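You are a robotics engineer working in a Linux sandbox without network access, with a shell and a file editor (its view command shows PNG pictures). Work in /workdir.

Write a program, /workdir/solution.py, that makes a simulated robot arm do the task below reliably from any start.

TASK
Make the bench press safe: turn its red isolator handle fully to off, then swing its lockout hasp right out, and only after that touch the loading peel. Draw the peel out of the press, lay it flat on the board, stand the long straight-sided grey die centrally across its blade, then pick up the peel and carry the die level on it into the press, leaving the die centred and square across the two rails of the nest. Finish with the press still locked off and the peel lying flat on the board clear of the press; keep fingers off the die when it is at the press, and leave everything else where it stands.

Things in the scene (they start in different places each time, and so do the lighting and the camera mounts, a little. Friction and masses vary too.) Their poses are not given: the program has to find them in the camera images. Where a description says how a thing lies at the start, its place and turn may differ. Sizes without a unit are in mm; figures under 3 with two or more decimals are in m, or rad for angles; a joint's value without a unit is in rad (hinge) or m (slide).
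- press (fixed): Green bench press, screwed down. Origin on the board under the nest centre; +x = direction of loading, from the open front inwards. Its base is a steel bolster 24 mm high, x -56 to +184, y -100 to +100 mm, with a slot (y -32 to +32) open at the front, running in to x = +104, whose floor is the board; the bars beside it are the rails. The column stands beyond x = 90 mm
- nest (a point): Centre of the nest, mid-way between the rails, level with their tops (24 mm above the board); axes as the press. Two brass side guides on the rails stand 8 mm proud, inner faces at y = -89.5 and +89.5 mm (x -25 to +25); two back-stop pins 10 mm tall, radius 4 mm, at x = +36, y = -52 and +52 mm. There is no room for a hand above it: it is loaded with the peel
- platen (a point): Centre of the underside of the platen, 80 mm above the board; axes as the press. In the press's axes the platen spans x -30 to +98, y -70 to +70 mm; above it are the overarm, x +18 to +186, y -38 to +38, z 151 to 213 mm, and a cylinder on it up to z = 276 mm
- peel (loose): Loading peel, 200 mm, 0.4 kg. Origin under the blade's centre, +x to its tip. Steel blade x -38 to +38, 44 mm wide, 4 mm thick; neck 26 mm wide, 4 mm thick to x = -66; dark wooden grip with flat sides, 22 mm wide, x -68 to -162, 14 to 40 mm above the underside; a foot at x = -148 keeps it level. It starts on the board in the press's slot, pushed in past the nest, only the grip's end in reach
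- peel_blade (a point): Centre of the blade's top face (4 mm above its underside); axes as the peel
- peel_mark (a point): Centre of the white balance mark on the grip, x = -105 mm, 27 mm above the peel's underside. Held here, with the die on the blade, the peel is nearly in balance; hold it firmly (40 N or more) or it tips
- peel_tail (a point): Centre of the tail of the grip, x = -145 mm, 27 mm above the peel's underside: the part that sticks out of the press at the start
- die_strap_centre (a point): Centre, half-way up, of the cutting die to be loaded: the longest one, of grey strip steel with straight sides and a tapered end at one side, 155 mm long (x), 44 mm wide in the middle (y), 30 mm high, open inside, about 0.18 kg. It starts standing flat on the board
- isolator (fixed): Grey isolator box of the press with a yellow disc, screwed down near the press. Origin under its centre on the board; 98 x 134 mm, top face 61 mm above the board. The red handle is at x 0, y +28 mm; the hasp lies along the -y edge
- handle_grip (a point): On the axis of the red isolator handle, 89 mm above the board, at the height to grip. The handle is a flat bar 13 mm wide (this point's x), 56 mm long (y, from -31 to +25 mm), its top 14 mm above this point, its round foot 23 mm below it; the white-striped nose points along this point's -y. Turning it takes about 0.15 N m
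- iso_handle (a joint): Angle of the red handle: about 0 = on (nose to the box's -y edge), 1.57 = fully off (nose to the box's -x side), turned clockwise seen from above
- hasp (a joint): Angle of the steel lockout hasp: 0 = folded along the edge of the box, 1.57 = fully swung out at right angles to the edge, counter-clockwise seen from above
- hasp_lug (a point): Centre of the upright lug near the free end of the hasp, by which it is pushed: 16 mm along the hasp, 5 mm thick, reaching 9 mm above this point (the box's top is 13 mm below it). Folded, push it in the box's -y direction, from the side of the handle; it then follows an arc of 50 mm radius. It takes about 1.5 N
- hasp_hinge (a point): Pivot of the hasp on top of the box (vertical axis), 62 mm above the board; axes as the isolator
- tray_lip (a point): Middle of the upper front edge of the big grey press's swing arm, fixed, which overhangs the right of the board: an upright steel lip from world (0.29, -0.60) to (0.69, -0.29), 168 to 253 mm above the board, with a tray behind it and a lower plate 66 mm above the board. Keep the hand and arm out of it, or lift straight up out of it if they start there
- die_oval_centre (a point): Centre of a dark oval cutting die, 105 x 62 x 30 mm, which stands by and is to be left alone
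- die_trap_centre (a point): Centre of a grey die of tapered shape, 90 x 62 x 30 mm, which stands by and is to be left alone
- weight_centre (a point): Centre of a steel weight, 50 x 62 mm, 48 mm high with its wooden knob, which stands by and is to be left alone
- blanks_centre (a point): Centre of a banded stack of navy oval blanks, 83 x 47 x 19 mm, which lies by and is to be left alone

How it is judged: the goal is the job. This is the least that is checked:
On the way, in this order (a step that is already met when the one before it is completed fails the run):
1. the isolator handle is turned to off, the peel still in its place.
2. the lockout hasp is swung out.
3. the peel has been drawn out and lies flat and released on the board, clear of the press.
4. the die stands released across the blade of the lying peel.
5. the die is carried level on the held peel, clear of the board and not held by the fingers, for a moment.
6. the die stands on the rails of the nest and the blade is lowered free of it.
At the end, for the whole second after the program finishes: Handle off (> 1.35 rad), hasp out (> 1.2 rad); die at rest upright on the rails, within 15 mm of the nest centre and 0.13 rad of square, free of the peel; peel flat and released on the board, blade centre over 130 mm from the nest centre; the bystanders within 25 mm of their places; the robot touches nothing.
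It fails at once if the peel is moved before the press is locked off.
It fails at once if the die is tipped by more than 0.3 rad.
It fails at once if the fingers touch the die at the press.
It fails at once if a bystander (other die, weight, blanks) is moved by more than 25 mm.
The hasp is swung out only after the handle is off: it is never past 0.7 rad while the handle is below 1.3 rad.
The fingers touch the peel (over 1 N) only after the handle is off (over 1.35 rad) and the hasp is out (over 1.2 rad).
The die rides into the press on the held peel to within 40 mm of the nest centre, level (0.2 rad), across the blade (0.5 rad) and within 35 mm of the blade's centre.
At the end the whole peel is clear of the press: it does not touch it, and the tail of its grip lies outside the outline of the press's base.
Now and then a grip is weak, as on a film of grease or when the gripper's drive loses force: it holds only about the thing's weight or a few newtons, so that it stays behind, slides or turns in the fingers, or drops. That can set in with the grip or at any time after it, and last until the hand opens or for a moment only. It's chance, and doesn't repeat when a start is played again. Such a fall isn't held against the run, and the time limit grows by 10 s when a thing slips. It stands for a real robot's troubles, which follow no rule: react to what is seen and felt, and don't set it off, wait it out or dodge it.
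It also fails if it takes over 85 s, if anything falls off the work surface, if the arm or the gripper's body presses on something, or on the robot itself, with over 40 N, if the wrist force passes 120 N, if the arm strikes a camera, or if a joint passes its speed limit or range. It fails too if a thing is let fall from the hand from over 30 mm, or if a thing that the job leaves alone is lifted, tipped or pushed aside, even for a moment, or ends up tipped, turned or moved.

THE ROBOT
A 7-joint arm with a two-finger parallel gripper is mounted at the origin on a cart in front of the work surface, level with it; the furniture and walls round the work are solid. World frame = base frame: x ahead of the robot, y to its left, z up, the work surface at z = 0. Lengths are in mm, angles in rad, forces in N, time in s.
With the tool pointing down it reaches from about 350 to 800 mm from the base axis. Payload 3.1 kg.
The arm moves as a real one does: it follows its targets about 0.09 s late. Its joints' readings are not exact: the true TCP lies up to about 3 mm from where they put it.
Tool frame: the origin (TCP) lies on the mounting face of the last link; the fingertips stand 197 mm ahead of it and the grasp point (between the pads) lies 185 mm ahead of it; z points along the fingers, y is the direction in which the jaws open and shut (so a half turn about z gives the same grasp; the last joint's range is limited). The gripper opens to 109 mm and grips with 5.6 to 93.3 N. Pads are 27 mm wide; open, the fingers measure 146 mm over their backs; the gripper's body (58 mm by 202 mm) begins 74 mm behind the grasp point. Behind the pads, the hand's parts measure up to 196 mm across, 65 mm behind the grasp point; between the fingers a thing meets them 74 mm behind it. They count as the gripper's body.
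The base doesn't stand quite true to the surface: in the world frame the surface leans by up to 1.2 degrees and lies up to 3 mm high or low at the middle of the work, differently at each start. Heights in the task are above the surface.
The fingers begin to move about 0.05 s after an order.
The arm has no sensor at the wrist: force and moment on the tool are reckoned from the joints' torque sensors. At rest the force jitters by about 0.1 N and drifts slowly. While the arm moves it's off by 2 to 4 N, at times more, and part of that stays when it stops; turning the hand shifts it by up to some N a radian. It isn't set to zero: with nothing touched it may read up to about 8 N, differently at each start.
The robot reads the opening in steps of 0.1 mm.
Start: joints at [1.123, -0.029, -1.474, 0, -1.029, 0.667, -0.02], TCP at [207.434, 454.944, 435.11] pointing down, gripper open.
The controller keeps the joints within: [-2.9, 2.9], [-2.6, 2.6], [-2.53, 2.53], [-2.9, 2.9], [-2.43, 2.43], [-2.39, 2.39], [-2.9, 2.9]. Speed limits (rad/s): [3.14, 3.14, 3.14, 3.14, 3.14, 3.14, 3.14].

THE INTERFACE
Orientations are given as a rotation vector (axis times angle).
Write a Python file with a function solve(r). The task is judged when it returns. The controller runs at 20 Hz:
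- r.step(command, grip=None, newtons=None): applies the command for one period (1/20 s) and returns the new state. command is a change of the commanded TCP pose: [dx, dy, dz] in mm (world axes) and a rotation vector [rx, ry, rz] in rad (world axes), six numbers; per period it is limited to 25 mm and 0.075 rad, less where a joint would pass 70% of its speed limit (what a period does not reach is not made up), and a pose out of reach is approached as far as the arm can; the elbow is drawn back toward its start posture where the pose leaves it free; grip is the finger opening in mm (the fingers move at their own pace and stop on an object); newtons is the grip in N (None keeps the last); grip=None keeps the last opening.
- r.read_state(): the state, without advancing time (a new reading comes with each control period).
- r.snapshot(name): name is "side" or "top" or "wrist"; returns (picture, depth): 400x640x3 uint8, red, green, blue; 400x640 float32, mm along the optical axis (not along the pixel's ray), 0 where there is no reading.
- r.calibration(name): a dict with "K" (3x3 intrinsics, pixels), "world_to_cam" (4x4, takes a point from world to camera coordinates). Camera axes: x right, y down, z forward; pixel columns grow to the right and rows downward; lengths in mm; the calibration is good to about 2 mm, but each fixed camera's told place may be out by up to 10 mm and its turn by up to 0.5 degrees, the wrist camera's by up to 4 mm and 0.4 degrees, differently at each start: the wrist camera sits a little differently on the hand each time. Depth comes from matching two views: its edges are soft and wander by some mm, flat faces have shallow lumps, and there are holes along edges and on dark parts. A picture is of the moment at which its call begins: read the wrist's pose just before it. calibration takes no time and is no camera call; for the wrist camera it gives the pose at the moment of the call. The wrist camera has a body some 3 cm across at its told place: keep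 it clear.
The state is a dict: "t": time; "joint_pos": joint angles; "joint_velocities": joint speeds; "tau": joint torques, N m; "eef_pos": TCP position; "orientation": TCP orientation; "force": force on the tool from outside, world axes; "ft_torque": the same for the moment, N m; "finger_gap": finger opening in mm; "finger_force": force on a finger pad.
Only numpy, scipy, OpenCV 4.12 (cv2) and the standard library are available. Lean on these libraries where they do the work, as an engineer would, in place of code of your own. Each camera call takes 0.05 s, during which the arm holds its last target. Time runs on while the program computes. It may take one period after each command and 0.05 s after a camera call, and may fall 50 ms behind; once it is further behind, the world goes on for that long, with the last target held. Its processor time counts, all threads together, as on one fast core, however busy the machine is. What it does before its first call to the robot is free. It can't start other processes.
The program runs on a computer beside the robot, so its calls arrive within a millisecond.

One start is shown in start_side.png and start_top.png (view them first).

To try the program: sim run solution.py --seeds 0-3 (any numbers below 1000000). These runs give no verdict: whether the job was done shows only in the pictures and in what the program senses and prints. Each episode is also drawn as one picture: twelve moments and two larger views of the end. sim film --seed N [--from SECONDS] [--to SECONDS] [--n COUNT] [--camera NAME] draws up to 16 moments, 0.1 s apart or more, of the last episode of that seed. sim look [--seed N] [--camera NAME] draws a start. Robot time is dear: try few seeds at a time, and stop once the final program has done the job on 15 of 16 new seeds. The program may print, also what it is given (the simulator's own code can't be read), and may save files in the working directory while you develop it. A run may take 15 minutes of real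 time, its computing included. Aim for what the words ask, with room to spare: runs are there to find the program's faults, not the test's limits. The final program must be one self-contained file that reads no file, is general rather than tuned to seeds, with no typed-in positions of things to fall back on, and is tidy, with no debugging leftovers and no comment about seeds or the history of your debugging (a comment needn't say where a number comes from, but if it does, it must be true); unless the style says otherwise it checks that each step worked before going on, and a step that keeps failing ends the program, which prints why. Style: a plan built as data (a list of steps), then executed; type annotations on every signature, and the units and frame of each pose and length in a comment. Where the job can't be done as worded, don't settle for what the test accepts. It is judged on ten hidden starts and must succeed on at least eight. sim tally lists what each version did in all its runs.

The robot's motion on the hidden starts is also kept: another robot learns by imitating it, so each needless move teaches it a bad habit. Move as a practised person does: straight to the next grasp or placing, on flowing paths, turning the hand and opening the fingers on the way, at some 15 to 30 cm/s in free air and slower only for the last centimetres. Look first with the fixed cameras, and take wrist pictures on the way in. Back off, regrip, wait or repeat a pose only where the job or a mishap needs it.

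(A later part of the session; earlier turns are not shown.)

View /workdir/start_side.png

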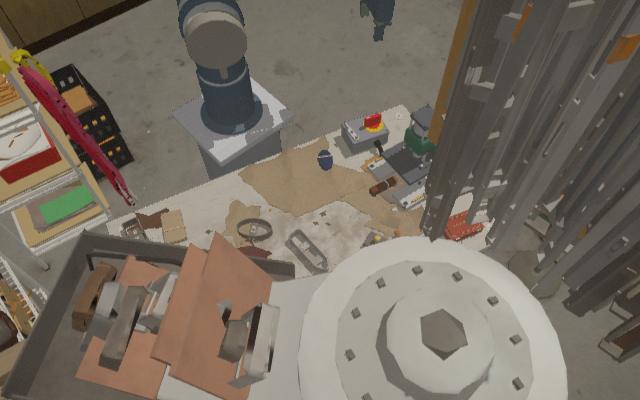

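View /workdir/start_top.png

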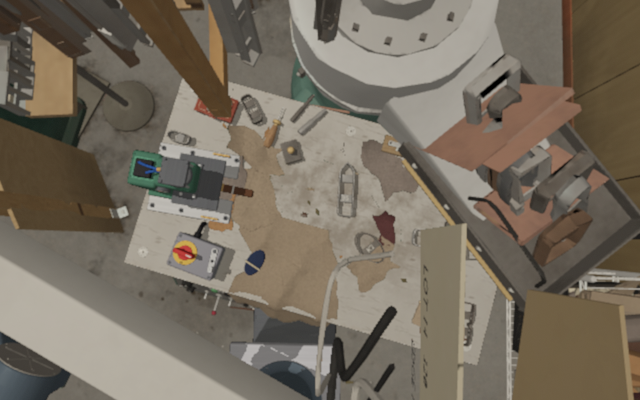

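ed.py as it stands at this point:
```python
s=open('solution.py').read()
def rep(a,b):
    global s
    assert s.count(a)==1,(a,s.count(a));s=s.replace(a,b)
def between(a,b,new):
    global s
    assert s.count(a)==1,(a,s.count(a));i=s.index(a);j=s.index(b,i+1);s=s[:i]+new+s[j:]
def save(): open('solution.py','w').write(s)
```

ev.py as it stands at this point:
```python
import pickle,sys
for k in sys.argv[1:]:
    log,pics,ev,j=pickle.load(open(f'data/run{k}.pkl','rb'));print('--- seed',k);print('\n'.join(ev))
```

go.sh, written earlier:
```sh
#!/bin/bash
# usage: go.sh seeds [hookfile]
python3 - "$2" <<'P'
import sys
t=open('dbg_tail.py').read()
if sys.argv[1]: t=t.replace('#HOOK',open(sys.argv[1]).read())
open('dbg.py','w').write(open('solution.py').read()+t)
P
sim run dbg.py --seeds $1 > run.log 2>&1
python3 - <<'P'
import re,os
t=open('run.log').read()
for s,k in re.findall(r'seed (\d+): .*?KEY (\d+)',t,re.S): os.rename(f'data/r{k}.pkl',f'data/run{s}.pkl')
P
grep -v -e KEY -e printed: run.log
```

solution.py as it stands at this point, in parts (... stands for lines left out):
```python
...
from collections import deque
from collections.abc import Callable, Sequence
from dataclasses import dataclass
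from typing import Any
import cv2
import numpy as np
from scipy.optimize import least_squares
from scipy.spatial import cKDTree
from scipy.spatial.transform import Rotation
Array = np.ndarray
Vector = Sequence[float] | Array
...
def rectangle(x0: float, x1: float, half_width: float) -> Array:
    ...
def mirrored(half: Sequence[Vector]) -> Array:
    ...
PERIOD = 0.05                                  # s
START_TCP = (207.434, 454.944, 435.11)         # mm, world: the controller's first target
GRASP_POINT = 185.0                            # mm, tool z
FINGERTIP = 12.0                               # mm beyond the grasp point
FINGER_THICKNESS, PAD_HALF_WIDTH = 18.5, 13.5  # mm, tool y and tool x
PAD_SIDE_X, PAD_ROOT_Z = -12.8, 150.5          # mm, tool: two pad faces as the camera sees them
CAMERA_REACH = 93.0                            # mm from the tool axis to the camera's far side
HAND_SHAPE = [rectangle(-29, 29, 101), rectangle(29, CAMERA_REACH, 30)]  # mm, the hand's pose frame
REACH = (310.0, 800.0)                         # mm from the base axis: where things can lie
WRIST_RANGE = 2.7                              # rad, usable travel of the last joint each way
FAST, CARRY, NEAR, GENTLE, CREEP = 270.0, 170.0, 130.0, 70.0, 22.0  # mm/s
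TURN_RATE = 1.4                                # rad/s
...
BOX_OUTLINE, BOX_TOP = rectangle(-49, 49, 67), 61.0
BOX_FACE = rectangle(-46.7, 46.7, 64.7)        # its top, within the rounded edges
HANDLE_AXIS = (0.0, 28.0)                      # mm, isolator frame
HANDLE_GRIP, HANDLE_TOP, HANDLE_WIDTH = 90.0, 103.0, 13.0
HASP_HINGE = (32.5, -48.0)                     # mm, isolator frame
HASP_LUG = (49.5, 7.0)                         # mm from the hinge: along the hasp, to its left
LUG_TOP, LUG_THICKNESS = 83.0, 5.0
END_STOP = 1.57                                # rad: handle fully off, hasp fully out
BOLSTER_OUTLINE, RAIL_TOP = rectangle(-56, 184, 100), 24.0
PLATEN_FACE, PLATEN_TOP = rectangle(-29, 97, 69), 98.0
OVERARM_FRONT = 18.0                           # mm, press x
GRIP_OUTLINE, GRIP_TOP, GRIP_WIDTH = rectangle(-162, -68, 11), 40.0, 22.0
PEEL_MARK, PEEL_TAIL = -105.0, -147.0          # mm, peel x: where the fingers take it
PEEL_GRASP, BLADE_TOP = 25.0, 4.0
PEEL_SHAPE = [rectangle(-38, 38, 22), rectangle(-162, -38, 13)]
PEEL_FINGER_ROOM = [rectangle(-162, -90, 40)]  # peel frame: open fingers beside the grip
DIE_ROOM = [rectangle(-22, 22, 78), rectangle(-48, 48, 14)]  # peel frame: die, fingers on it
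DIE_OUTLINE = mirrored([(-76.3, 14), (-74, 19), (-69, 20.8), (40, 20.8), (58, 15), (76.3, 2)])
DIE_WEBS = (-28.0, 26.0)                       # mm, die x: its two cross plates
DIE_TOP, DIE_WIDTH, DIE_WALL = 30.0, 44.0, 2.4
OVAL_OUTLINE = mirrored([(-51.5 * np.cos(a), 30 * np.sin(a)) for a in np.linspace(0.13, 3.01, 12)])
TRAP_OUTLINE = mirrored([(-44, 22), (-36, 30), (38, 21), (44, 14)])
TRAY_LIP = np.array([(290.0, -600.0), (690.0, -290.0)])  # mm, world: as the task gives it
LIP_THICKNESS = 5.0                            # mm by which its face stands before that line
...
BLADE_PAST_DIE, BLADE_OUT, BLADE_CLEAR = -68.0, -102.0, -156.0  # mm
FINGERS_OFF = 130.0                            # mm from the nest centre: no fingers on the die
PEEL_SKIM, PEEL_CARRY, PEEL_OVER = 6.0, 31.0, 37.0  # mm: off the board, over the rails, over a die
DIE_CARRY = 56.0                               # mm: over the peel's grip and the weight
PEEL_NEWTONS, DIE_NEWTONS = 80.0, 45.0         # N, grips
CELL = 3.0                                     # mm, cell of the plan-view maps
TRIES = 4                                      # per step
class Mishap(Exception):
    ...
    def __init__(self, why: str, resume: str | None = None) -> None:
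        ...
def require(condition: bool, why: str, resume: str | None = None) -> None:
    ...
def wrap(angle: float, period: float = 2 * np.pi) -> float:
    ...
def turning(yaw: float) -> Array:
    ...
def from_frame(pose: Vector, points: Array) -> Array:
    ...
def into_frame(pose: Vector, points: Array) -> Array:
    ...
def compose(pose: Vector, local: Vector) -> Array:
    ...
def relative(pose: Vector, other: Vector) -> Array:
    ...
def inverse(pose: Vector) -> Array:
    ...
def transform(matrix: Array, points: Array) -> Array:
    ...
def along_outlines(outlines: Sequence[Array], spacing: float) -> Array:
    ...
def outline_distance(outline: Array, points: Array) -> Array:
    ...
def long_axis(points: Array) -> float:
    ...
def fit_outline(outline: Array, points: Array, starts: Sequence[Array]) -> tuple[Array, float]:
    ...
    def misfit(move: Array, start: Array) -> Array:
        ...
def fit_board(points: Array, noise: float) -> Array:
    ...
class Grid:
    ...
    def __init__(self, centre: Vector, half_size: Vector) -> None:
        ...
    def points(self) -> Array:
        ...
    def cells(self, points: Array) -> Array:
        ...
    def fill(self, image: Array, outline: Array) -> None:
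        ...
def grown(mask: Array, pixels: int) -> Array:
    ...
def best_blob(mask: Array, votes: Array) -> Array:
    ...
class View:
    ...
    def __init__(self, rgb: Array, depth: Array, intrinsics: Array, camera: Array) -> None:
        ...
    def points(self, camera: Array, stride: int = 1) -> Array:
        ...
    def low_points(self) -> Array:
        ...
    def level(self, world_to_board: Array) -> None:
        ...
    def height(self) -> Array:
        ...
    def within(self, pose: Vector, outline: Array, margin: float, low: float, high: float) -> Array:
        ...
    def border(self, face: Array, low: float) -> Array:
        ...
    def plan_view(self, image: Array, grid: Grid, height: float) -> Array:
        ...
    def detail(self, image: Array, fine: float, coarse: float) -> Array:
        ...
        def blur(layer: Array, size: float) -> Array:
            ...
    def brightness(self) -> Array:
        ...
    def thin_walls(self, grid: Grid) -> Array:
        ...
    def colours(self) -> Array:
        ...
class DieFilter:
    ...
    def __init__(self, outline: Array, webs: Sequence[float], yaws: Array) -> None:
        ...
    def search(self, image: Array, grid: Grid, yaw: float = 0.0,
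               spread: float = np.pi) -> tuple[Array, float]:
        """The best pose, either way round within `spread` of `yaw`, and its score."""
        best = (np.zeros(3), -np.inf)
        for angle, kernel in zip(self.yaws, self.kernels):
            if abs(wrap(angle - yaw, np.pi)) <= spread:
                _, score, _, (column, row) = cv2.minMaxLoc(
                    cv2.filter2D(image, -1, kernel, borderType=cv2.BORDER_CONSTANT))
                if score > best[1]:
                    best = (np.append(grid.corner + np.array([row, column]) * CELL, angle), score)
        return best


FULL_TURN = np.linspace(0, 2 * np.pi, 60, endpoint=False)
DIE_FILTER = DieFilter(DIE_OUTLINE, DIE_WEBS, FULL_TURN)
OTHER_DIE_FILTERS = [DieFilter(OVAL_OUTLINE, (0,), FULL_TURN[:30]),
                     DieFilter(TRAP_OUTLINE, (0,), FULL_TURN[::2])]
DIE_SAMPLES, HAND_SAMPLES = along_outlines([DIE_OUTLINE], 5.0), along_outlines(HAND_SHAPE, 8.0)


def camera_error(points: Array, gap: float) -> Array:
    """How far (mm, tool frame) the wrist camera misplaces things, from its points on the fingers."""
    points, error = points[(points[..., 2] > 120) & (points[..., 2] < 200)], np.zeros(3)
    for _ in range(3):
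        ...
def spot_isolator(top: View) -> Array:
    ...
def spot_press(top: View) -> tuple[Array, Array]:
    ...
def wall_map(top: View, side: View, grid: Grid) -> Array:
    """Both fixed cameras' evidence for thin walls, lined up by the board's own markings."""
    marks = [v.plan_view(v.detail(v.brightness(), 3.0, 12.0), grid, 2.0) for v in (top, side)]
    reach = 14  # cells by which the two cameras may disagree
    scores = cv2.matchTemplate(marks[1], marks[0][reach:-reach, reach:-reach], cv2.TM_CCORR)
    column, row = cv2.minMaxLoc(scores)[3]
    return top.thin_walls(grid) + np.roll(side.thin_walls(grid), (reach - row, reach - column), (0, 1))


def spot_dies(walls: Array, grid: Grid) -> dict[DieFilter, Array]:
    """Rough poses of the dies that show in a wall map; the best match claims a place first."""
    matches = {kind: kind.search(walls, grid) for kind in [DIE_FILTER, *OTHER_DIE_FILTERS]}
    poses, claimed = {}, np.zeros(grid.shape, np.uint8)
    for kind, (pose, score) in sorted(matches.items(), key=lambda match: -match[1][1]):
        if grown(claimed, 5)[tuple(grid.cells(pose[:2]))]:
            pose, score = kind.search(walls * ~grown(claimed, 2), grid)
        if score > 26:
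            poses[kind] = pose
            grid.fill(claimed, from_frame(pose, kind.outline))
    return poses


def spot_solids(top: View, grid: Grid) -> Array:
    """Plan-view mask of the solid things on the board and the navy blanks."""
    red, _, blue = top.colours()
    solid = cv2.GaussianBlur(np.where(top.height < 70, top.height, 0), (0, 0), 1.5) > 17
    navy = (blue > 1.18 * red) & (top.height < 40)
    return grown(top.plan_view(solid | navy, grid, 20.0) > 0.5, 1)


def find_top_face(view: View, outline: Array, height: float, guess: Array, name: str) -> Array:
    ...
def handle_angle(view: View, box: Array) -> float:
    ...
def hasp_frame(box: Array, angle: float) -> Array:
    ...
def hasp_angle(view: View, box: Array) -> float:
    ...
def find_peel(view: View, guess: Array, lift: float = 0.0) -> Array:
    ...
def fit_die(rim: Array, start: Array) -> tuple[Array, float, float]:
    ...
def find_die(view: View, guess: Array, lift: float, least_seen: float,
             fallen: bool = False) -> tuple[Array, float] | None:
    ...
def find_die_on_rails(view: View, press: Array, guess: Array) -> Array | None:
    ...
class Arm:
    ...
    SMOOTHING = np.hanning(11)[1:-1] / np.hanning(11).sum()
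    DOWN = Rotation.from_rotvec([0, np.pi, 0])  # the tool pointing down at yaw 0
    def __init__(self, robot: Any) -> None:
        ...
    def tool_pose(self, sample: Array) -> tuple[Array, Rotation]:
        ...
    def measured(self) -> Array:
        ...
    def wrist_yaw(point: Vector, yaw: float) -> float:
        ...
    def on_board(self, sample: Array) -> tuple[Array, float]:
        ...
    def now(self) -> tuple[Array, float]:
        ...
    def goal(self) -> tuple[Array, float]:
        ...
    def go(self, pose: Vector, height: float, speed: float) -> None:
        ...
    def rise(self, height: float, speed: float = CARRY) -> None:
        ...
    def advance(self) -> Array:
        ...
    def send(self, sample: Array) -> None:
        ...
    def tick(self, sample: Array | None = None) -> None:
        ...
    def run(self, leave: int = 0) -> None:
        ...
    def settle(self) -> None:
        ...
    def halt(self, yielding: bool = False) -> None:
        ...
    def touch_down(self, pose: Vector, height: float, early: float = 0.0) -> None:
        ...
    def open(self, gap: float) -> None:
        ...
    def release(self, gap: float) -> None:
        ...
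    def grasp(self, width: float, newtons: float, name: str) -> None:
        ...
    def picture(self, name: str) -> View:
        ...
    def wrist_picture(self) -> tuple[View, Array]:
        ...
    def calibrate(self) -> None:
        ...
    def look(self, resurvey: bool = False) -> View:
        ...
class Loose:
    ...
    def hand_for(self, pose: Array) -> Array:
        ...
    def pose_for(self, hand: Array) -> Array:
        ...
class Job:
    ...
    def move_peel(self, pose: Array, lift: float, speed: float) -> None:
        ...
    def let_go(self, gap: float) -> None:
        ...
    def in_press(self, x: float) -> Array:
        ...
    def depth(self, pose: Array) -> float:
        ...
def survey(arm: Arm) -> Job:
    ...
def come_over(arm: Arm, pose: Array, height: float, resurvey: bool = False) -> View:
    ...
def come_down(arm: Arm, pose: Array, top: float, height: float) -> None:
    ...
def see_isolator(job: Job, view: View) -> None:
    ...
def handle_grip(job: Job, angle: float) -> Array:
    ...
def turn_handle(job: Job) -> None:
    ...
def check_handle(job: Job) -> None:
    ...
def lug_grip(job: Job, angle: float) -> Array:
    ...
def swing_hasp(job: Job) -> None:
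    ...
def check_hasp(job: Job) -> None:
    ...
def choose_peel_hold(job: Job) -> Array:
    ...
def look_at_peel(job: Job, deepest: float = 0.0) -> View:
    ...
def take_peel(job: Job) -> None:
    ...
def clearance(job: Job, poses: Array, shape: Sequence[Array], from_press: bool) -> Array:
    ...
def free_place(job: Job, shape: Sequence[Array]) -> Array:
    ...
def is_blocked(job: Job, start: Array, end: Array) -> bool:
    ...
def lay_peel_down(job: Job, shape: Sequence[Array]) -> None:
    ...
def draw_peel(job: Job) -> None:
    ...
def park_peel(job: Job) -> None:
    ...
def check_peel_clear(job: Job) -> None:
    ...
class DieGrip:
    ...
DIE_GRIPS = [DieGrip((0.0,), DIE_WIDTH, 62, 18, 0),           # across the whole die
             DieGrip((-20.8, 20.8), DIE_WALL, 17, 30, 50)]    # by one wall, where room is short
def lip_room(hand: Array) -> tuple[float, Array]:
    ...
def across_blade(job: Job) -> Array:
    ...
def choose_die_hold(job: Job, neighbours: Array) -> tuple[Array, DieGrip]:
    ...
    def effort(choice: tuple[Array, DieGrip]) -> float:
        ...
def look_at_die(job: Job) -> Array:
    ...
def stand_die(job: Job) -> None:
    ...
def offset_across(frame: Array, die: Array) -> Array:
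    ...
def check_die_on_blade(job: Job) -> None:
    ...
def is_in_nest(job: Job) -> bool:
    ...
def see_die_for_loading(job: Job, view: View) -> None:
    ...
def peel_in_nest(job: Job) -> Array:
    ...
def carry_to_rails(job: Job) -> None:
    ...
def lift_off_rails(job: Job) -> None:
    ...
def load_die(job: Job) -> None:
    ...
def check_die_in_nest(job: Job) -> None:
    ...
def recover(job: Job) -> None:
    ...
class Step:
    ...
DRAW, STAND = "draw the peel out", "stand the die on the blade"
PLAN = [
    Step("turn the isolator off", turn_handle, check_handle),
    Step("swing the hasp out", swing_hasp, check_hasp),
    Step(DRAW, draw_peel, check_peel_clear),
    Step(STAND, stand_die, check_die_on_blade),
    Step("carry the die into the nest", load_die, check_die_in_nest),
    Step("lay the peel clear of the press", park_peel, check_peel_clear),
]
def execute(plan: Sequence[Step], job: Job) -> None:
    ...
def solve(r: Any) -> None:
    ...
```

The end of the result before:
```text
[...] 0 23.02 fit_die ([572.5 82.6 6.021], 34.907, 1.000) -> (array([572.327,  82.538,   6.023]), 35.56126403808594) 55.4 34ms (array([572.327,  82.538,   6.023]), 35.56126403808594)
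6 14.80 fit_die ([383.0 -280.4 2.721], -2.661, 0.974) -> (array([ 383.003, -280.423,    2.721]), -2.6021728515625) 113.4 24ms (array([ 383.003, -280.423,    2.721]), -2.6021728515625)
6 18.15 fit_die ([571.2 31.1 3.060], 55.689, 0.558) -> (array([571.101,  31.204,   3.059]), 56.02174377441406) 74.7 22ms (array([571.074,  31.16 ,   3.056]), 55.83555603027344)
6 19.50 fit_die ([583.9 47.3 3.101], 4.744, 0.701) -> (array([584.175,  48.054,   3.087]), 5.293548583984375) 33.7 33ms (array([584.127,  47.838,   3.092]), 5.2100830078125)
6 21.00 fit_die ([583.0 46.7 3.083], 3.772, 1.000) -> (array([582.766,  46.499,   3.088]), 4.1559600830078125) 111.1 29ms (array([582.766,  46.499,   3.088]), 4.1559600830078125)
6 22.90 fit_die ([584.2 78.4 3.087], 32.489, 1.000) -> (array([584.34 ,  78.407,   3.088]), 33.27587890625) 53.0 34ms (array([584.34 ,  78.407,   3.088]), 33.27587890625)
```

```bash
cd /workdir; cat > t_reg.py <<'E'
import solution as S, pickle, os, numpy as np, cv2
l=[]
for k in range(24):
    if not os.path.exists(f'data/start{k}.pkl'): continue
    d=pickle.load(open(f'data/start{k}.pkl','rb'));V=[]
    for n in('top','side'):
        v=S.View(d[n][0],d[n][1],d[n][2]['K'],np.linalg.inv(d[n][2]['world_to_cam']));v.level(S.fit_board(v.low_points(),3.));V.append(v)
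    grid=S.Grid((500,0),(300,450))
    marks=[v.plan_view(v.detail(v.brightness(),3.,12.),grid,2.) for v in V];r=14
    sc=cv2.matchTemplate(marks[1],marks[0][r:-r,r:-r],cv2.TM_CCORR);c,rw=cv2.minMaxLoc(sc)[3]
    W=[v.thin_walls(grid) for v in V];w=[x[:,:140].copy() for x in W]
    s2=cv2.matchTemplate(w[1],w[0][r:-r,r:-r],cv2.TM_CCORR);c2,r2=cv2.minMaxLoc(s2)[3]
    a=S.DIE_FILTER.search(W[0]+np.roll(W[1],(r-rw,r-c),(0,1)),grid)[1];b=S.DIE_FILTER.search(W[0]+np.roll(W[1],(r-r2,r-c2),(0,1)),grid)[1]
    print(k,(rw-r,c-r),(r2-r,c2-r),round(a),round(b),round((s2.max()-s2.mean())/s2.std(),1))
E
python3 t_reg.py
```

```text
0 (-5, 2) (-1, 0) 52 54 4.9
1 (1, -4) (3, -7) 49 54 3.7
2 (-1, 3) (3, 0) 58 60 3.6
3 (2, 3) (4, 1) 61 65 4.3
4 (1, -3) (5, -4) 70 81 4.9
5 (-1, 0) (1, -2) 69 82 4.4
6 (1, 7) (4, 4) 58 58 4.8
7 (-2, 0) (0, -1) 54 59 5.0
8 (0, -3) (2, -4) 85 90 4.1
9 (-7, 1) (-4, 2) 67 71 2.4
10 (-4, 5) (-1, 2) 58 70 4.3
11 (6, -2) (8, -2) 51 60 4.0
12 (-3, -2) (0, -5) 55 89 4.1
13 (-6, -2) (-2, -4) 53 58 4.3
14 (-2, -3) (-1, -7) 50 58 3.8
15 (-2, -3) (0, -6) 49 45 4.3
16 (2, 2) (4, 1) 67 75 3.9
17 (-1, -2) (1, -5) 55 78 4.2
18 (-2, 1) (0, 0) 73 85 3.9
20 (1, 2) (4, -1) 60 58 3.9
21 (-7, -3) (-4, -5) 77 86 4.3
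22 (-3, 3) (-1, 1) 55 72 3.0
23 (-5, 1) (-1, -2) 42 71 3.8
```

```bash
cd /workdir; sed -i 's/grid,2\.)/grid,16.)/' t_reg.py; python3 t_reg.py | tr '\n' ';'; python3 - <<'E'
from ed import *
rep('12.0), grid, 2.0)','12.0), grid, 16.0)')
between('def spot_dies(','def spot_solids(','''def spot_dies(walls: Array, grid: Grid) -> dict[DieFilter, Array]:
    """Rough poses of the dies that show in a wall map; the better match claims a place first."""
    matches = {kind: kind.search(walls, grid) for kind in (DIE_FILTER, OVAL_FILTER)}
    poses, claimed = {}, np.zeros(grid.shape, np.uint8)
    for kind in [*sorted(matches, key=lambda kind: -matches[kind][1]), TRAP_FILTER]:
        if kind not in matches or grown(claimed, 5)[tuple(grid.cells(matches[kind][0][:2]))]:
            matches[kind] = kind.search(walls * ~grown(claimed, 2), grid)
        pose, score = matches[kind]
        if score > 26:
            poses[kind] = pose
            grid.fill(claimed, from_frame(pose, kind.outline))
    return poses


''')
between('OTHER_DIE_FILTERS = ','DIE_SAMPLES,','''OVAL_FILTER = DieFilter(OVAL_OUTLINE, (0,), FULL_TURN[:30:2])
TRAP_FILTER = DieFilter(TRAP_OUTLINE, (0,), FULL_TURN[::3])
''')
save()
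E
echo; python3 t_survey.py | cut -c1-9,75-
```

View /workdir/b.png

```text
0 (-2, 0) (-1, 0) 54 54 4.9;1 (3, -6) (3, -7) 55 54 3.7;2 (2, 1) (3, 0) 60 60 3.6;3 (4, 1) (4, 1) 65 65 4.3;4 (3, -5) (5, -4) 73 81 4.9;5 (1, -2) (1, -2) 82 82 4.4;6 (3, 5) (4, 4) 62 58 4.8;7 (0, -2) (0, -1) 58 59 5.0;8 (2, -4) (2, -4) 90 90 4.1;9 (-4, 0) (-4, 2) 66 71 2.4;10 (-2, 3) (-1, 2) 69 70 4.3;11 (8, -3) (8, -2) 60 60 4.0;12 (-1, -4) (0, -5) 84 89 4.1;13 (-4, -4) (-2, -4) 56 58 4.3;14 (1, -5) (-1, -7) 48 58 3.8;15 (1, -5) (0, -6) 43 45 4.3;16 (4, 0) (4, 1) 74 75 3.9;17 (1, -4) (1, -5) 78 78 4.2;18 (0, -1) (0, 0) 84 85 3.9;20 (3, 1) (4, -1) 63 58 3.9;21 (-5, -5) (-4, -5) 86 86 4.3;22 (-1, 1) (-1, 1) 72 72 3.0;23 (-3, -1) (-1, -2) 64 71 3.8;
0 0.58 0. 560.   -240.      6.07] [54, 76, 37] [-156.    -0.    -0.4] [23.39] False [-3.  0.  0.] 26
1 0.51 0.671.   -81.     3.04] [56, 57, 41] [-156.    15.    -0.6] [27.59] True [-3.    0.    3.14] 94
2 0.50 0.629.   -99.     5.65] [60, 42, 24] [-156.    15.    -0.2] [26.36] True [-3.  0.  0.] 104
3 0.54 0. 518.   -216.      1.99] [65, 67, 26] [-156.     0.    -0.4] [25.2] False [-3.    0.    3.14] 58
4 0.53 0. 644.   -162.      6.18] [73, 65, 34] [-156.   -0.    0.] [26.36] False [-3.  0.  0.] 33
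5 0.58 0.500.   -90.     2.93] [82, 38, 34, 29] [-171.    -0.     0.3] [22.77] False [-3.    0.    3.14] 177
6 0.47 0. 380.   -285.      2.72] [62, 81, 23] [-156.    0.    0.] [35.36] False [-3.    0.    3.14] 90
7 0.56 0.30.   -252.      2.41] [58, 76, 30] [-156.     0.    -0.2] [29.36] False [-3.    0.    3.14] 23
8 0.60 0. 587. -153.    0.] [90, 48, 23] [-156.    0.    0.] [33.] False [-3.  0.  0.] 71
9 0.61 0. 650.   -153.      0.63] [66, 31, 20] [-156.   15.    0.] [26.36] False [-3.  0.  0.] 29
10 0.53 0[ 479.   -156.      2.51] [70, 82, 23] [-156.    45.    -0.3] [26.36] True [-3.    0.    3.14] 130
11 0.48 0[ 428.   -186.      4.61] [60, 68, 29] [-156.    -0.    -0.3] [25.77] False [-3.    0.    3.14] 149
12 0.46 0[ 515.   -159.      3.56] [84, 63, 23] [-156.    0.    0.] [27.59] False [-3.    0.    3.14] 100
13 0.52 0[ 440.   -261.      2.83] [56, 69, 21] [-156.    -0.    -0.4] [27.59] False [-3.    0.    3.14] 75
14 0.49 0[ 392.  -273.     2.2] [49, 68, 32] [-156.   -0.    0.] [27.] False [-3.    0.    3.14] 94
15 0.49 0[ 413.   -237.      1.57] [43, 79, 20] [-156.    0.    0.] [33.59] False [-3.  0.  0.] 119
16 0.50 0[ 623.   -213.      4.19] [74, 41, 22] [-156.    0.    0.] [32.36] False [-21.     0.     3.14] 11
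17 0.75 0[ 443.   -210.      3.46] [78, 73, 41] [-156.    -0.    -0.6] [26.36] True [-3.    0.    3.14] 104
18 0.55 0[ 575.   -189.      3.87] [84, 65, 23] [-171.     0.     0.4] [18.] True [-3.    0.    3.14] 43
20 0.47 01.   -183.      5.03] [63, 48, 29] [-156.    -0.     0.1] [26.36] False [-3.    0.    3.14] 111
21 0.56 0[ 593.   -132.      5.65] [87, 56, 20] [-156.    -0.    -0.6] [29.36] False [-3.  0.  0.] 85
22 0.71 0[ 491.   -195.      0.73] [73, 43, 38, 29] [-156.    -0.     0.1] [25.77] False [-3.  0.  0.] 89
23 0.67 0[ 317.   -300.      3.04] [64, 68, 19] [-156.   30.    0.] [23.97] False [-3.    0.    3.14] 121
```

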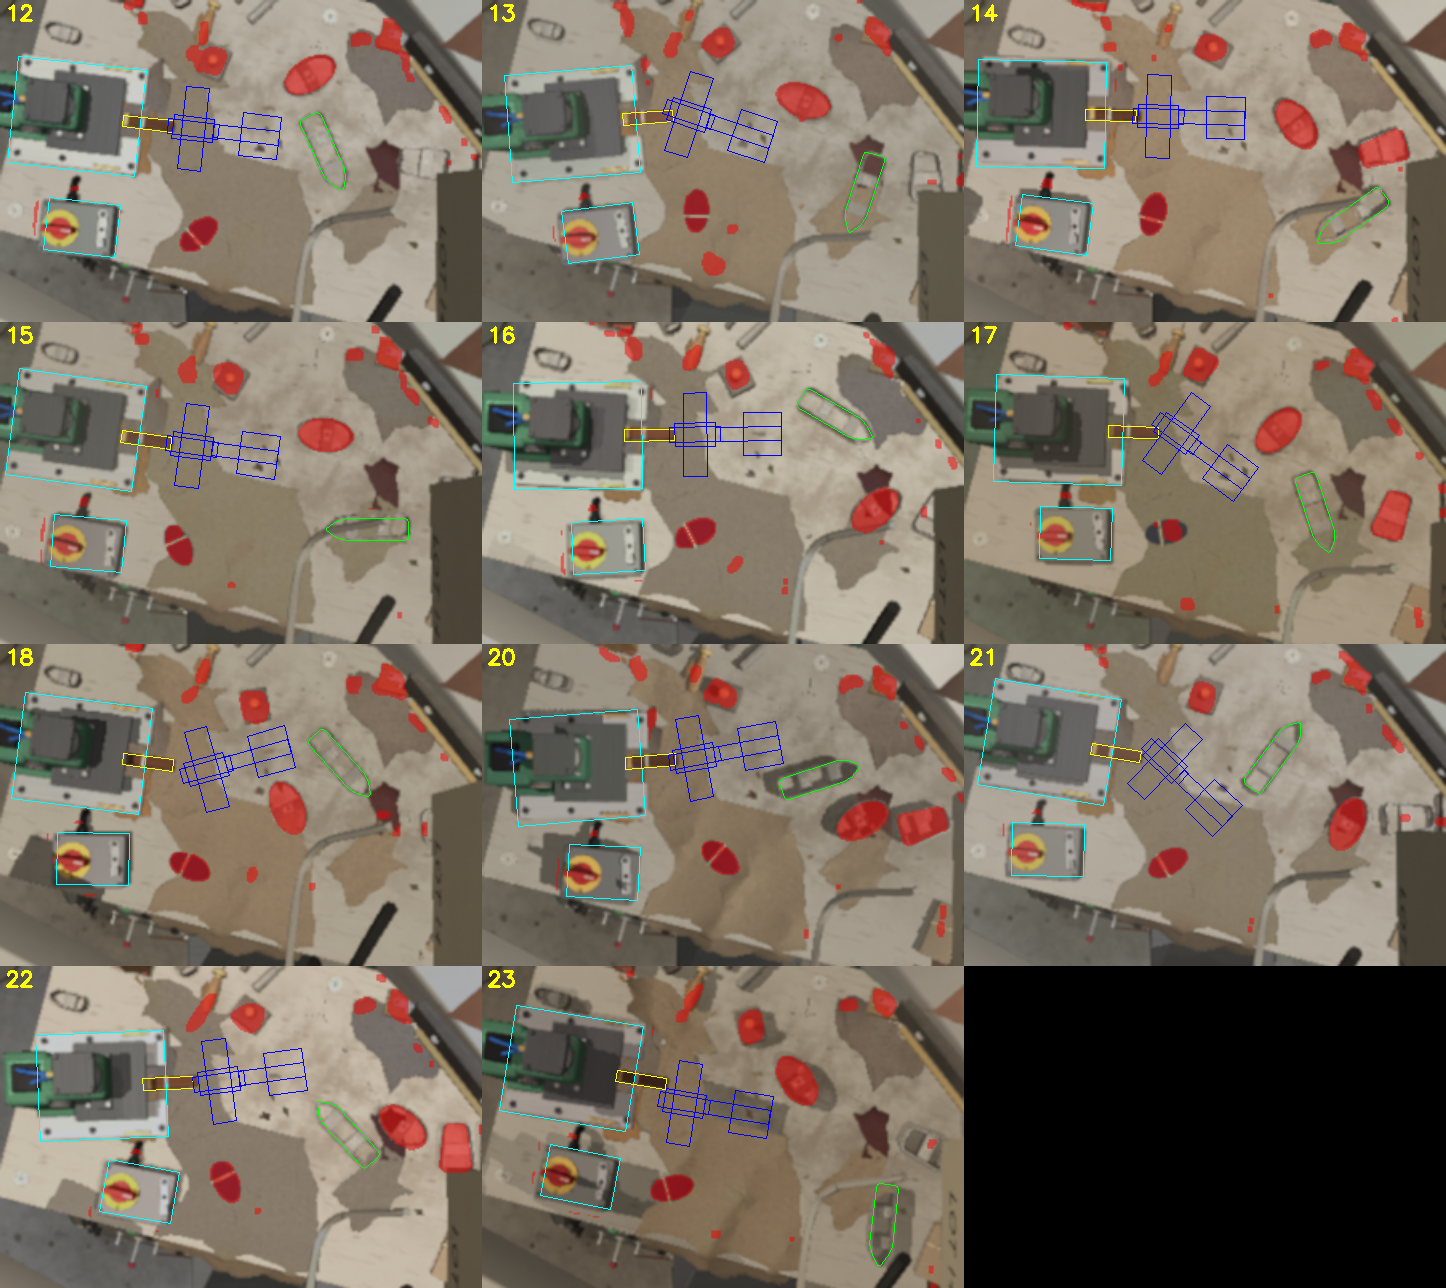

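```bash
cd /workdir; cat > mkhook.py <<'E'
import sys,pickle
# faults: seed -> list of (phase, trigger expression, mode, seconds)
def make(table,extra=''):
    keys={round(float(pickle.load(open(f'data/start{k}.pkl','rb'))['top'][2]['world_to_cam'][0,3]),2):v for k,v in table.items()}
    open('hook.py','w').write(f'_TABLE={keys!r}\n'+'''
_F={}
def _HOOK(rec,g,n):
    if 'l' not in _F or _F.get('rec') is not rec:
        _F.update(rec=rec,l=list(_TABLE[round(float(rec.r.calibration('top')['world_to_cam'][0,3]),2)]),on=None,t0=None)
    if not _J: return g,n
    job=_J[0];arm=job.arm;t=arm.state['t']
    if _F['l'] and _F['l'][0][0]=='pinch': _F['l'].pop(0);DIE_GRIPS[1]=DieGrip((-20.8,20.8),DIE_WALL,DIE_GRIPS[1].opening,DIE_GRIPS[1].height,-50)
    if g!=0: _F['on']=None;_F['t0']=None
    elif _F['t0'] is None and arm.least_gap>0: _F['t0']=t
    if _F['l'] and _F['t0'] and not _F['on'] and _PH[0][0]==_F['l'][0][0]:
        hand,z=arm.now();held=t-_F['t0']
        x=job.depth(job.peel.pose_for(hand)) if job.peel.hold is not None else None
        if eval(_F['l'][0][1]): f=_F['l'].pop(0);_F['on']=(f[2],t+f[3],arm.state['finger_gap']);_EV.append(f'{t:.2f} ##### fault {f}')
    rec.fake=None
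    if _F['on'] and t<_F['on'][1]:
        m=_F['on'][0]
        if m!='drive': rec.fake=n
        if m=='drop': return _F['on'][2]+2.5,n
        if m=='wide': return _F['on'][2]+45,n
        return g,5.6
    return g,n
_st=_Rec.step
def _step(s,c,g=None,n=None):
    st=_st(s,c,g,n)
    if getattr(s,'fake',None): st=dict(st,finger_force=s.fake)
    return st
_Rec.step=_step
_rs=_Rec.read_state
_Rec.read_state=lambda s: dict(_rs(s),finger_force=s.fake) if getattr(s,'fake',None) else _rs(s)
''')
E
python3 - <<'E'
from mkhook import make
make({2:[('draw_peel','x<-110','drop',.4),('stand_die','held>.95','drop',.4),('load_die','held>0','grease',99),('park_peel','x<-80','drop',.6)],
6:[('turn_handle','held>.6','wide',99),('swing_hasp','held>.6','wide',99),('draw_peel','held>.3','drop',.5),('load_die','x>-50','grease',99)],
22:[('pinch',),('load_die','x>-88','grease',99)],
18:[('stand_die','z>24','drive',99),('load_die','x>-35','drop',.4)]})
E
./go.sh 2,6,22,18 hook.py; python3 ev.py 2 6 22 18
```

```text
seed 2: ran (14.44 s, 0.29 s of it while the program computed)
  peaks (forces smoothed over 0.04 s; joint_speed as a share of its limit): {'wrist_N': 85.76, 'joint_speed': 0.5}
    12.2 s, draw the peel out: the hand met 48 N
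    Stopped: the hand met 84 N
seed 6: ran (41.04 s, 0.29 s of it while the program computed)
  peaks (forces smoothed over 0.04 s; joint_speed as a share of its limit): {'wrist_N': 20.38, 'joint_speed': 0.49}
    4.6 s, turn the isolator off: the handle stands at 0.88 rad
    11.1 s, swing the hasp out: the hasp stands at 1.24 rad
    16.5 s, draw the peel out: the peel's blade lies only -52 mm out
    32.3 s, carry the die into the nest: the die is off the nest's middle by [-3.037e+01  1.600e-01 -1.000e-02]
    Done after 39.2 s.
seed 22: ran (41.37 s, 0.32 s of it while the program computed)
  peaks (forces smoothed over 0.04 s; joint_speed as a share of its limit): {'wrist_N': 25.86, 'joint_speed': 0.5}
    22.5 s, carry the die into the nest: the hand met 22 N
    24.1 s, carry the die into the nest: the die has shifted on the blade
    Done after 39.5 s.
seed 18: ran (25.18 s, 0.33 s of it while the program computed)
  peaks (forces smoothed over 0.04 s; joint_speed as a share of its limit): {'wrist_N': 76.75, 'joint_speed': 0.49}
    23.0 s, carry the die into the nest: the hand met 41 N
    Stopped: the hand met 71 N
seed 2 drawn, picture: /workdir/pics/film_37_2.png
seed 6 drawn, picture: /workdir/pics/film_37_6.png
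seed 18 drawn, picture: /workdir/pics/film_37_18.png
seed 22 drawn, picture: /workdir/pics/film_37_22.png
4 run
--- seed 2
survey ([383.0 246.2 -0.373], [581.1 215.8 1.410], [588.5 261.3 1.410], [629.0 -99.0 5.550], [2.801 -1.101 0.845])
0.00 == turn_handle
1.69 find_top_face [372.9 242.3 -0.330]
1.69 handle_angle 0.097
4.49 == check_handle
4.69 handle_angle 1.559
4.69 == swing_hasp
5.34 find_top_face [373.3 241.5 -0.323]
5.34 hasp_angle 0.073
7.79 == check_hasp
7.99 find_top_face [373.4 242.0 -0.325]
7.99 hasp_angle 1.538
7.99 == draw_peel
8.94 find_peel [582.5 252.7 1.399] | [-4.180 -5.987 -0.011]
8.94 find_top_face [577.2 201.7 1.422]
10.09 free_place [509.6 54.1 1.322] | [-156.0 45.0 -0.100]
10.09 is_blocked True
11.09 find_peel [568.9 147.0 1.416] | [-1.648 -0.000 0.000]
11.74 ##### fault ('draw_peel', 'x<-110', 'drop', 0.4)
--- seed 6
survey ([396.2 238.0 0.108], [587.9 209.1 1.532], [590.1 265.8 1.532], [380.0 -285.0 2.723], [0.000 -1.941 -2.330])
0.00 == turn_handle
1.74 find_top_face [394.2 241.3 0.125]
1.74 handle_angle 0.096
3.44 ##### fault ('turn_handle', 'held>.6', 'wide', 99)
4.39 == check_handle
4.59 handle_angle 0.879
4.59 == turn_handle
5.44 find_top_face [394.2 241.7 0.127]
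5.44 handle_angle 0.932
7.64 == check_handle
7.84 handle_angle 1.559
7.84 == swing_hasp
8.49 find_top_face [395.0 242.1 0.118]
8.49 hasp_angle 0.057
9.94 ##### fault ('swing_hasp', 'held>.6', 'wide', 99)
10.89 == check_hasp
11.09 find_top_face [394.5 240.9 0.118]
11.09 hasp_angle 1.244
11.19 == swing_hasp
11.69 find_top_face [394.5 240.9 0.125]
11.69 hasp_angle 1.235
13.34 == check_hasp
13.54 find_top_face [394.7 240.6 0.118]
13.54 hasp_angle 1.551
13.54 == draw_peel
14.39 find_peel [587.3 261.0 1.532] | [-8.5 0.000 0.000]
14.39 find_top_face [589.9 204.2 1.516]
15.49 free_place [581.4 48.4 1.516] | [-156.0 0.000 0.000]
15.49 is_blocked False
15.79 ##### fault ('draw_peel', 'held>.3', 'drop', 0.5)
16.19 == check_peel_clear
16.54 find_peel [584.0 256.7 1.553] | [22.9 5.015 0.023]
16.79 == draw_peel
17.14 find_peel [584.0 255.8 1.553] | [-0.829 0.000 0.000]
17.14 find_top_face [590.0 204.1 1.526]
18.29 free_place [583.1 48.3 1.526] | [-156.0 0.000 0.000]
18.29 is_blocked False
20.44 == check_peel_clear
20.84 find_peel [583.7 46.4 1.526] | [-1.841 -0.000 0.000]
20.84 == stand_die
20.84 choose_die_hold ([-3.000 0.000 3.142], w44.0) | 94.459
22.54 fit_die ([383.0 -280.3 2.725], -2.591, 1.000)
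22.54 choose_die_hold ([-3.000 0.000 3.142], w44.0) | 91.986
25.89 fit_die ([571.8 30.1 3.077], 53.726, 0.558)
26.79 == check_die_on_blade
27.14 fit_die ([585.1 47.2 3.099], 5.152, 0.714)
27.14 offset_across [0.868 -1.338 0.002]
27.14 == load_die
28.59 find_peel [583.8 47.1 1.526] | [0.666 -0.000 0.000]
28.59 find_die_on_rails None | None
28.59 fit_die ([583.9 45.9 3.098], 4.241, 1.000)
28.59 offset_across [-1.195 -0.214 0.001]
28.59 offset_across [-158.4 -0.932 0.001]
29.74 is_blocked False
30.64 fit_die ([585.2 96.2 3.093], 35.439, 1.000)
31.14 ##### fault ('load_die', 'x>-50', 'grease', 99)
31.59 == check_die_in_nest
32.29 fit_die ([588.5 173.8 3.083], 19.018, 0.364)
32.29 find_die_on_rails [588.5 173.8 3.083] | [-30.4 0.164 1.557]
32.29 offset_across [-30.4 0.164 -0.014]
32.29 offset_across [-30.4 0.164 -0.014]
33.49 == load_die
33.84 find_peel [587.5 131.7 1.526] | [-0.562 -0.000 0.000]
33.84 fit_die ([587.7 170.5 3.192], 24.416, 0.442)
33.84 find_die_on_rails [587.7 170.5 3.192] | [-33.7 0.814 1.666]
33.84 offset_across [-33.7 0.814 0.095]
36.64 == check_die_in_nest
37.34 fit_die ([589.8 198.4 3.031], 26.341, 0.351)
37.34 find_die_on_rails [589.8 198.4 3.031] | [-5.742 -0.055 1.505]
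37.34 offset_across [-5.742 -0.055 -0.066]
37.34 offset_across [-5.742 -0.055 -0.066]
37.34 == park_peel
37.34 free_place [583.1 48.3 1.526] | [-156.0 0.000 0.000]
37.34 is_blocked False
38.79 == check_peel_clear
39.19 find_peel [584.2 47.3 1.526] | [-0.679 0.000 0.000]
--- seed 22
survey ([377.2 190.2 -0.214], [579.8 199.4 1.612], [577.8 249.3 1.612], [491.0 -195.0 0.838], [0.820 -0.946 1.514])
0.00 == turn_handle
1.81 find_top_face [376.7 193.1 -0.179]
1.81 handle_angle 0.091
4.61 == check_handle
4.81 handle_angle 1.560
4.81 == swing_hasp
5.46 find_top_face [376.3 191.1 -0.187]
5.46 hasp_angle 0.105
7.91 == check_hasp
8.11 find_top_face [376.2 191.1 -0.190]
8.11 hasp_angle 1.545
8.11 == draw_peel
9.11 find_peel [576.6 246.9 1.612] | [-5.399 0.000 0.000]
9.11 find_top_face [581.8 197.6 1.610]
10.26 free_place [587.9 41.7 1.710] | [-156.0 -0.000 0.100]
10.26 is_blocked False
12.46 == check_peel_clear
12.86 find_peel [589.1 37.6 1.710] | [-3.646 0.000 0.000]
12.86 == stand_die
12.86 choose_die_hold ([-3.000 -20.8 0.000], w2.4) | 69.728
13.81 fit_die ([493.0 -193.4 0.775], -2.181, 0.688)
13.81 choose_die_hold ([-3.000 20.8 0.000], w2.4) | 108.640
16.71 fit_die ([581.4 19.0 0.187], 57.739, 0.455)
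17.76 == check_die_on_blade
18.06 fit_die ([589.3 38.0 0.148], 4.862, 0.584)
18.06 offset_across [0.319 -0.329 0.009]
18.06 == load_die
19.51 find_peel [588.9 38.8 1.710] | [1.213 0.000 0.000]
19.51 find_die_on_rails None | None
19.51 fit_die ([589.1 37.0 0.150], 4.282, 1.000)
19.51 offset_across [-1.884 0.075 0.011]
19.51 offset_across [-160.8 -1.017 0.111]
20.66 is_blocked False
21.61 fit_die ([585.9 88.2 0.044], 37.171, 1.000)
21.81 ##### fault ('load_die', 'x>-88', 'grease', 99)
23.56 == load_die
24.06 find_peel [583.3 160.4 1.604] | [-29.3 -0.000 0.000]
24.06 find_die_on_rails None | None
24.06 fit_die ([576.5 119.2 0.031], 3.834, 1.000)
24.06 offset_across [-41.0 8.1 -0.002]
24.41 == draw_peel
24.76 find_peel [583.3 160.5 1.604] | [0.030 0.000 0.000]
25.91 free_place [587.9 41.7 1.610] | [-156.0 -0.000 0.000]
25.91 is_blocked False
27.61 == check_peel_clear
28.01 find_peel [588.9 41.5 1.610] | [-0.013 -0.000 0.000]
28.01 == stand_die
28.01 choose_die_hold ([-3.000 20.8 0.000], w2.4) | 217.428
29.46 fit_die ([582.2 0.178 0.045], 2.636, 0.961)
29.46 choose_die_hold ([-3.000 20.8 0.000], w2.4) | 217.441
31.21 fit_die ([588.3 23.3 0.041], 58.680, 0.455)
32.16 == check_die_on_blade
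32.46 fit_die ([590.0 42.4 0.042], 4.749, 0.584)
32.46 offset_across [0.861 -1.189 0.002]
32.46 == load_die
33.91 find_peel [588.9 41.5 1.610] | [0.050 0.000 0.000]
33.91 find_die_on_rails None | None
33.91 fit_die ([590.2 41.1 0.041], 4.117, 1.000)
33.91 offset_across [-0.450 -1.356 0.002]
33.91 offset_across [-156.6 -2.320 0.002]
35.06 is_blocked False
35.96 fit_die ([585.6 89.9 0.044], 35.496, 1.000)
36.91 == check_die_in_nest
37.61 fit_die ([585.4 197.2 0.032], 26.227, 0.312)
37.61 find_die_on_rails [585.4 197.2 0.032] | [-0.539 -3.559 -1.578]
37.61 offset_across [-0.539 -3.559 -0.007]
37.61 offset_across [-0.539 -3.559 -0.007]
37.61 == park_peel
37.61 free_place [587.9 41.7 1.610] | [-156.0 -0.000 0.000]
37.61 is_blocked False
39.06 == check_peel_clear
39.46 find_peel [588.9 41.1 1.610] | [-0.316 0.000 0.000]
--- seed 18
survey ([400.1 276.4 0.028], [588.5 233.9 1.441], [595.6 288.2 1.441], [575.0 -186.0 3.875], [2.224 -1.399 -1.897])
0.00 == turn_handle
1.68 find_top_face [390.4 268.5 -0.030]
1.68 handle_angle 0.094
4.53 == check_handle
4.73 handle_angle 1.576
4.73 == swing_hasp
5.38 find_top_face [391.9 268.2 -0.037]
5.38 hasp_angle 0.024
7.88 == check_hasp
8.08 find_top_face [391.5 267.4 -0.041]
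8.08 hasp_angle 1.561
8.08 == draw_peel
8.93 find_peel [595.9 276.2 1.392] | [-2.931 -8.8 -0.050]
8.93 find_top_face [583.6 220.8 1.421]
10.08 free_place [575.1 64.3 1.721] | [-156.0 -15.0 0.300]
10.08 is_blocked True
11.13 find_peel [575.6 164.0 1.414] | [-2.914 -0.000 0.000]
12.88 == check_peel_clear
13.28 find_peel [576.8 62.3 1.722] | [-2.316 0.000 0.000]
13.28 == stand_die
13.28 choose_die_hold ([-3.000 0.000 3.142], w44.0) | 43.696
14.28 fit_die ([572.7 -197.4 3.842], -1.422, 1.000)
14.28 choose_die_hold ([-3.000 0.000 3.142], w44.0) | 38.078
15.73 ##### fault ('stand_die', 'z>24', 'drive', 99)
17.08 fit_die ([577.5 43.3 3.324], 59.433, 0.532)
18.03 == check_die_on_blade
18.38 fit_die ([578.1 62.9 3.288], 5.222, 0.714)
18.38 offset_across [0.390 -1.375 -0.004]
18.38 == load_die
19.83 find_peel [576.7 62.5 1.722] | [0.257 0.000 0.000]
19.83 find_die_on_rails None | None
19.83 fit_die ([578.3 61.8 3.280], 4.323, 1.000)
19.83 offset_across [-0.981 -1.488 -0.012]
19.83 offset_across [-158.0 -18.5 0.288]
20.98 is_blocked False
21.98 fit_die ([570.6 114.0 3.013], 38.199, 1.000)
22.58 ##### fault ('load_die', 'x>-35', 'drop', 0.4)
22.93 == check_die_in_nest
```

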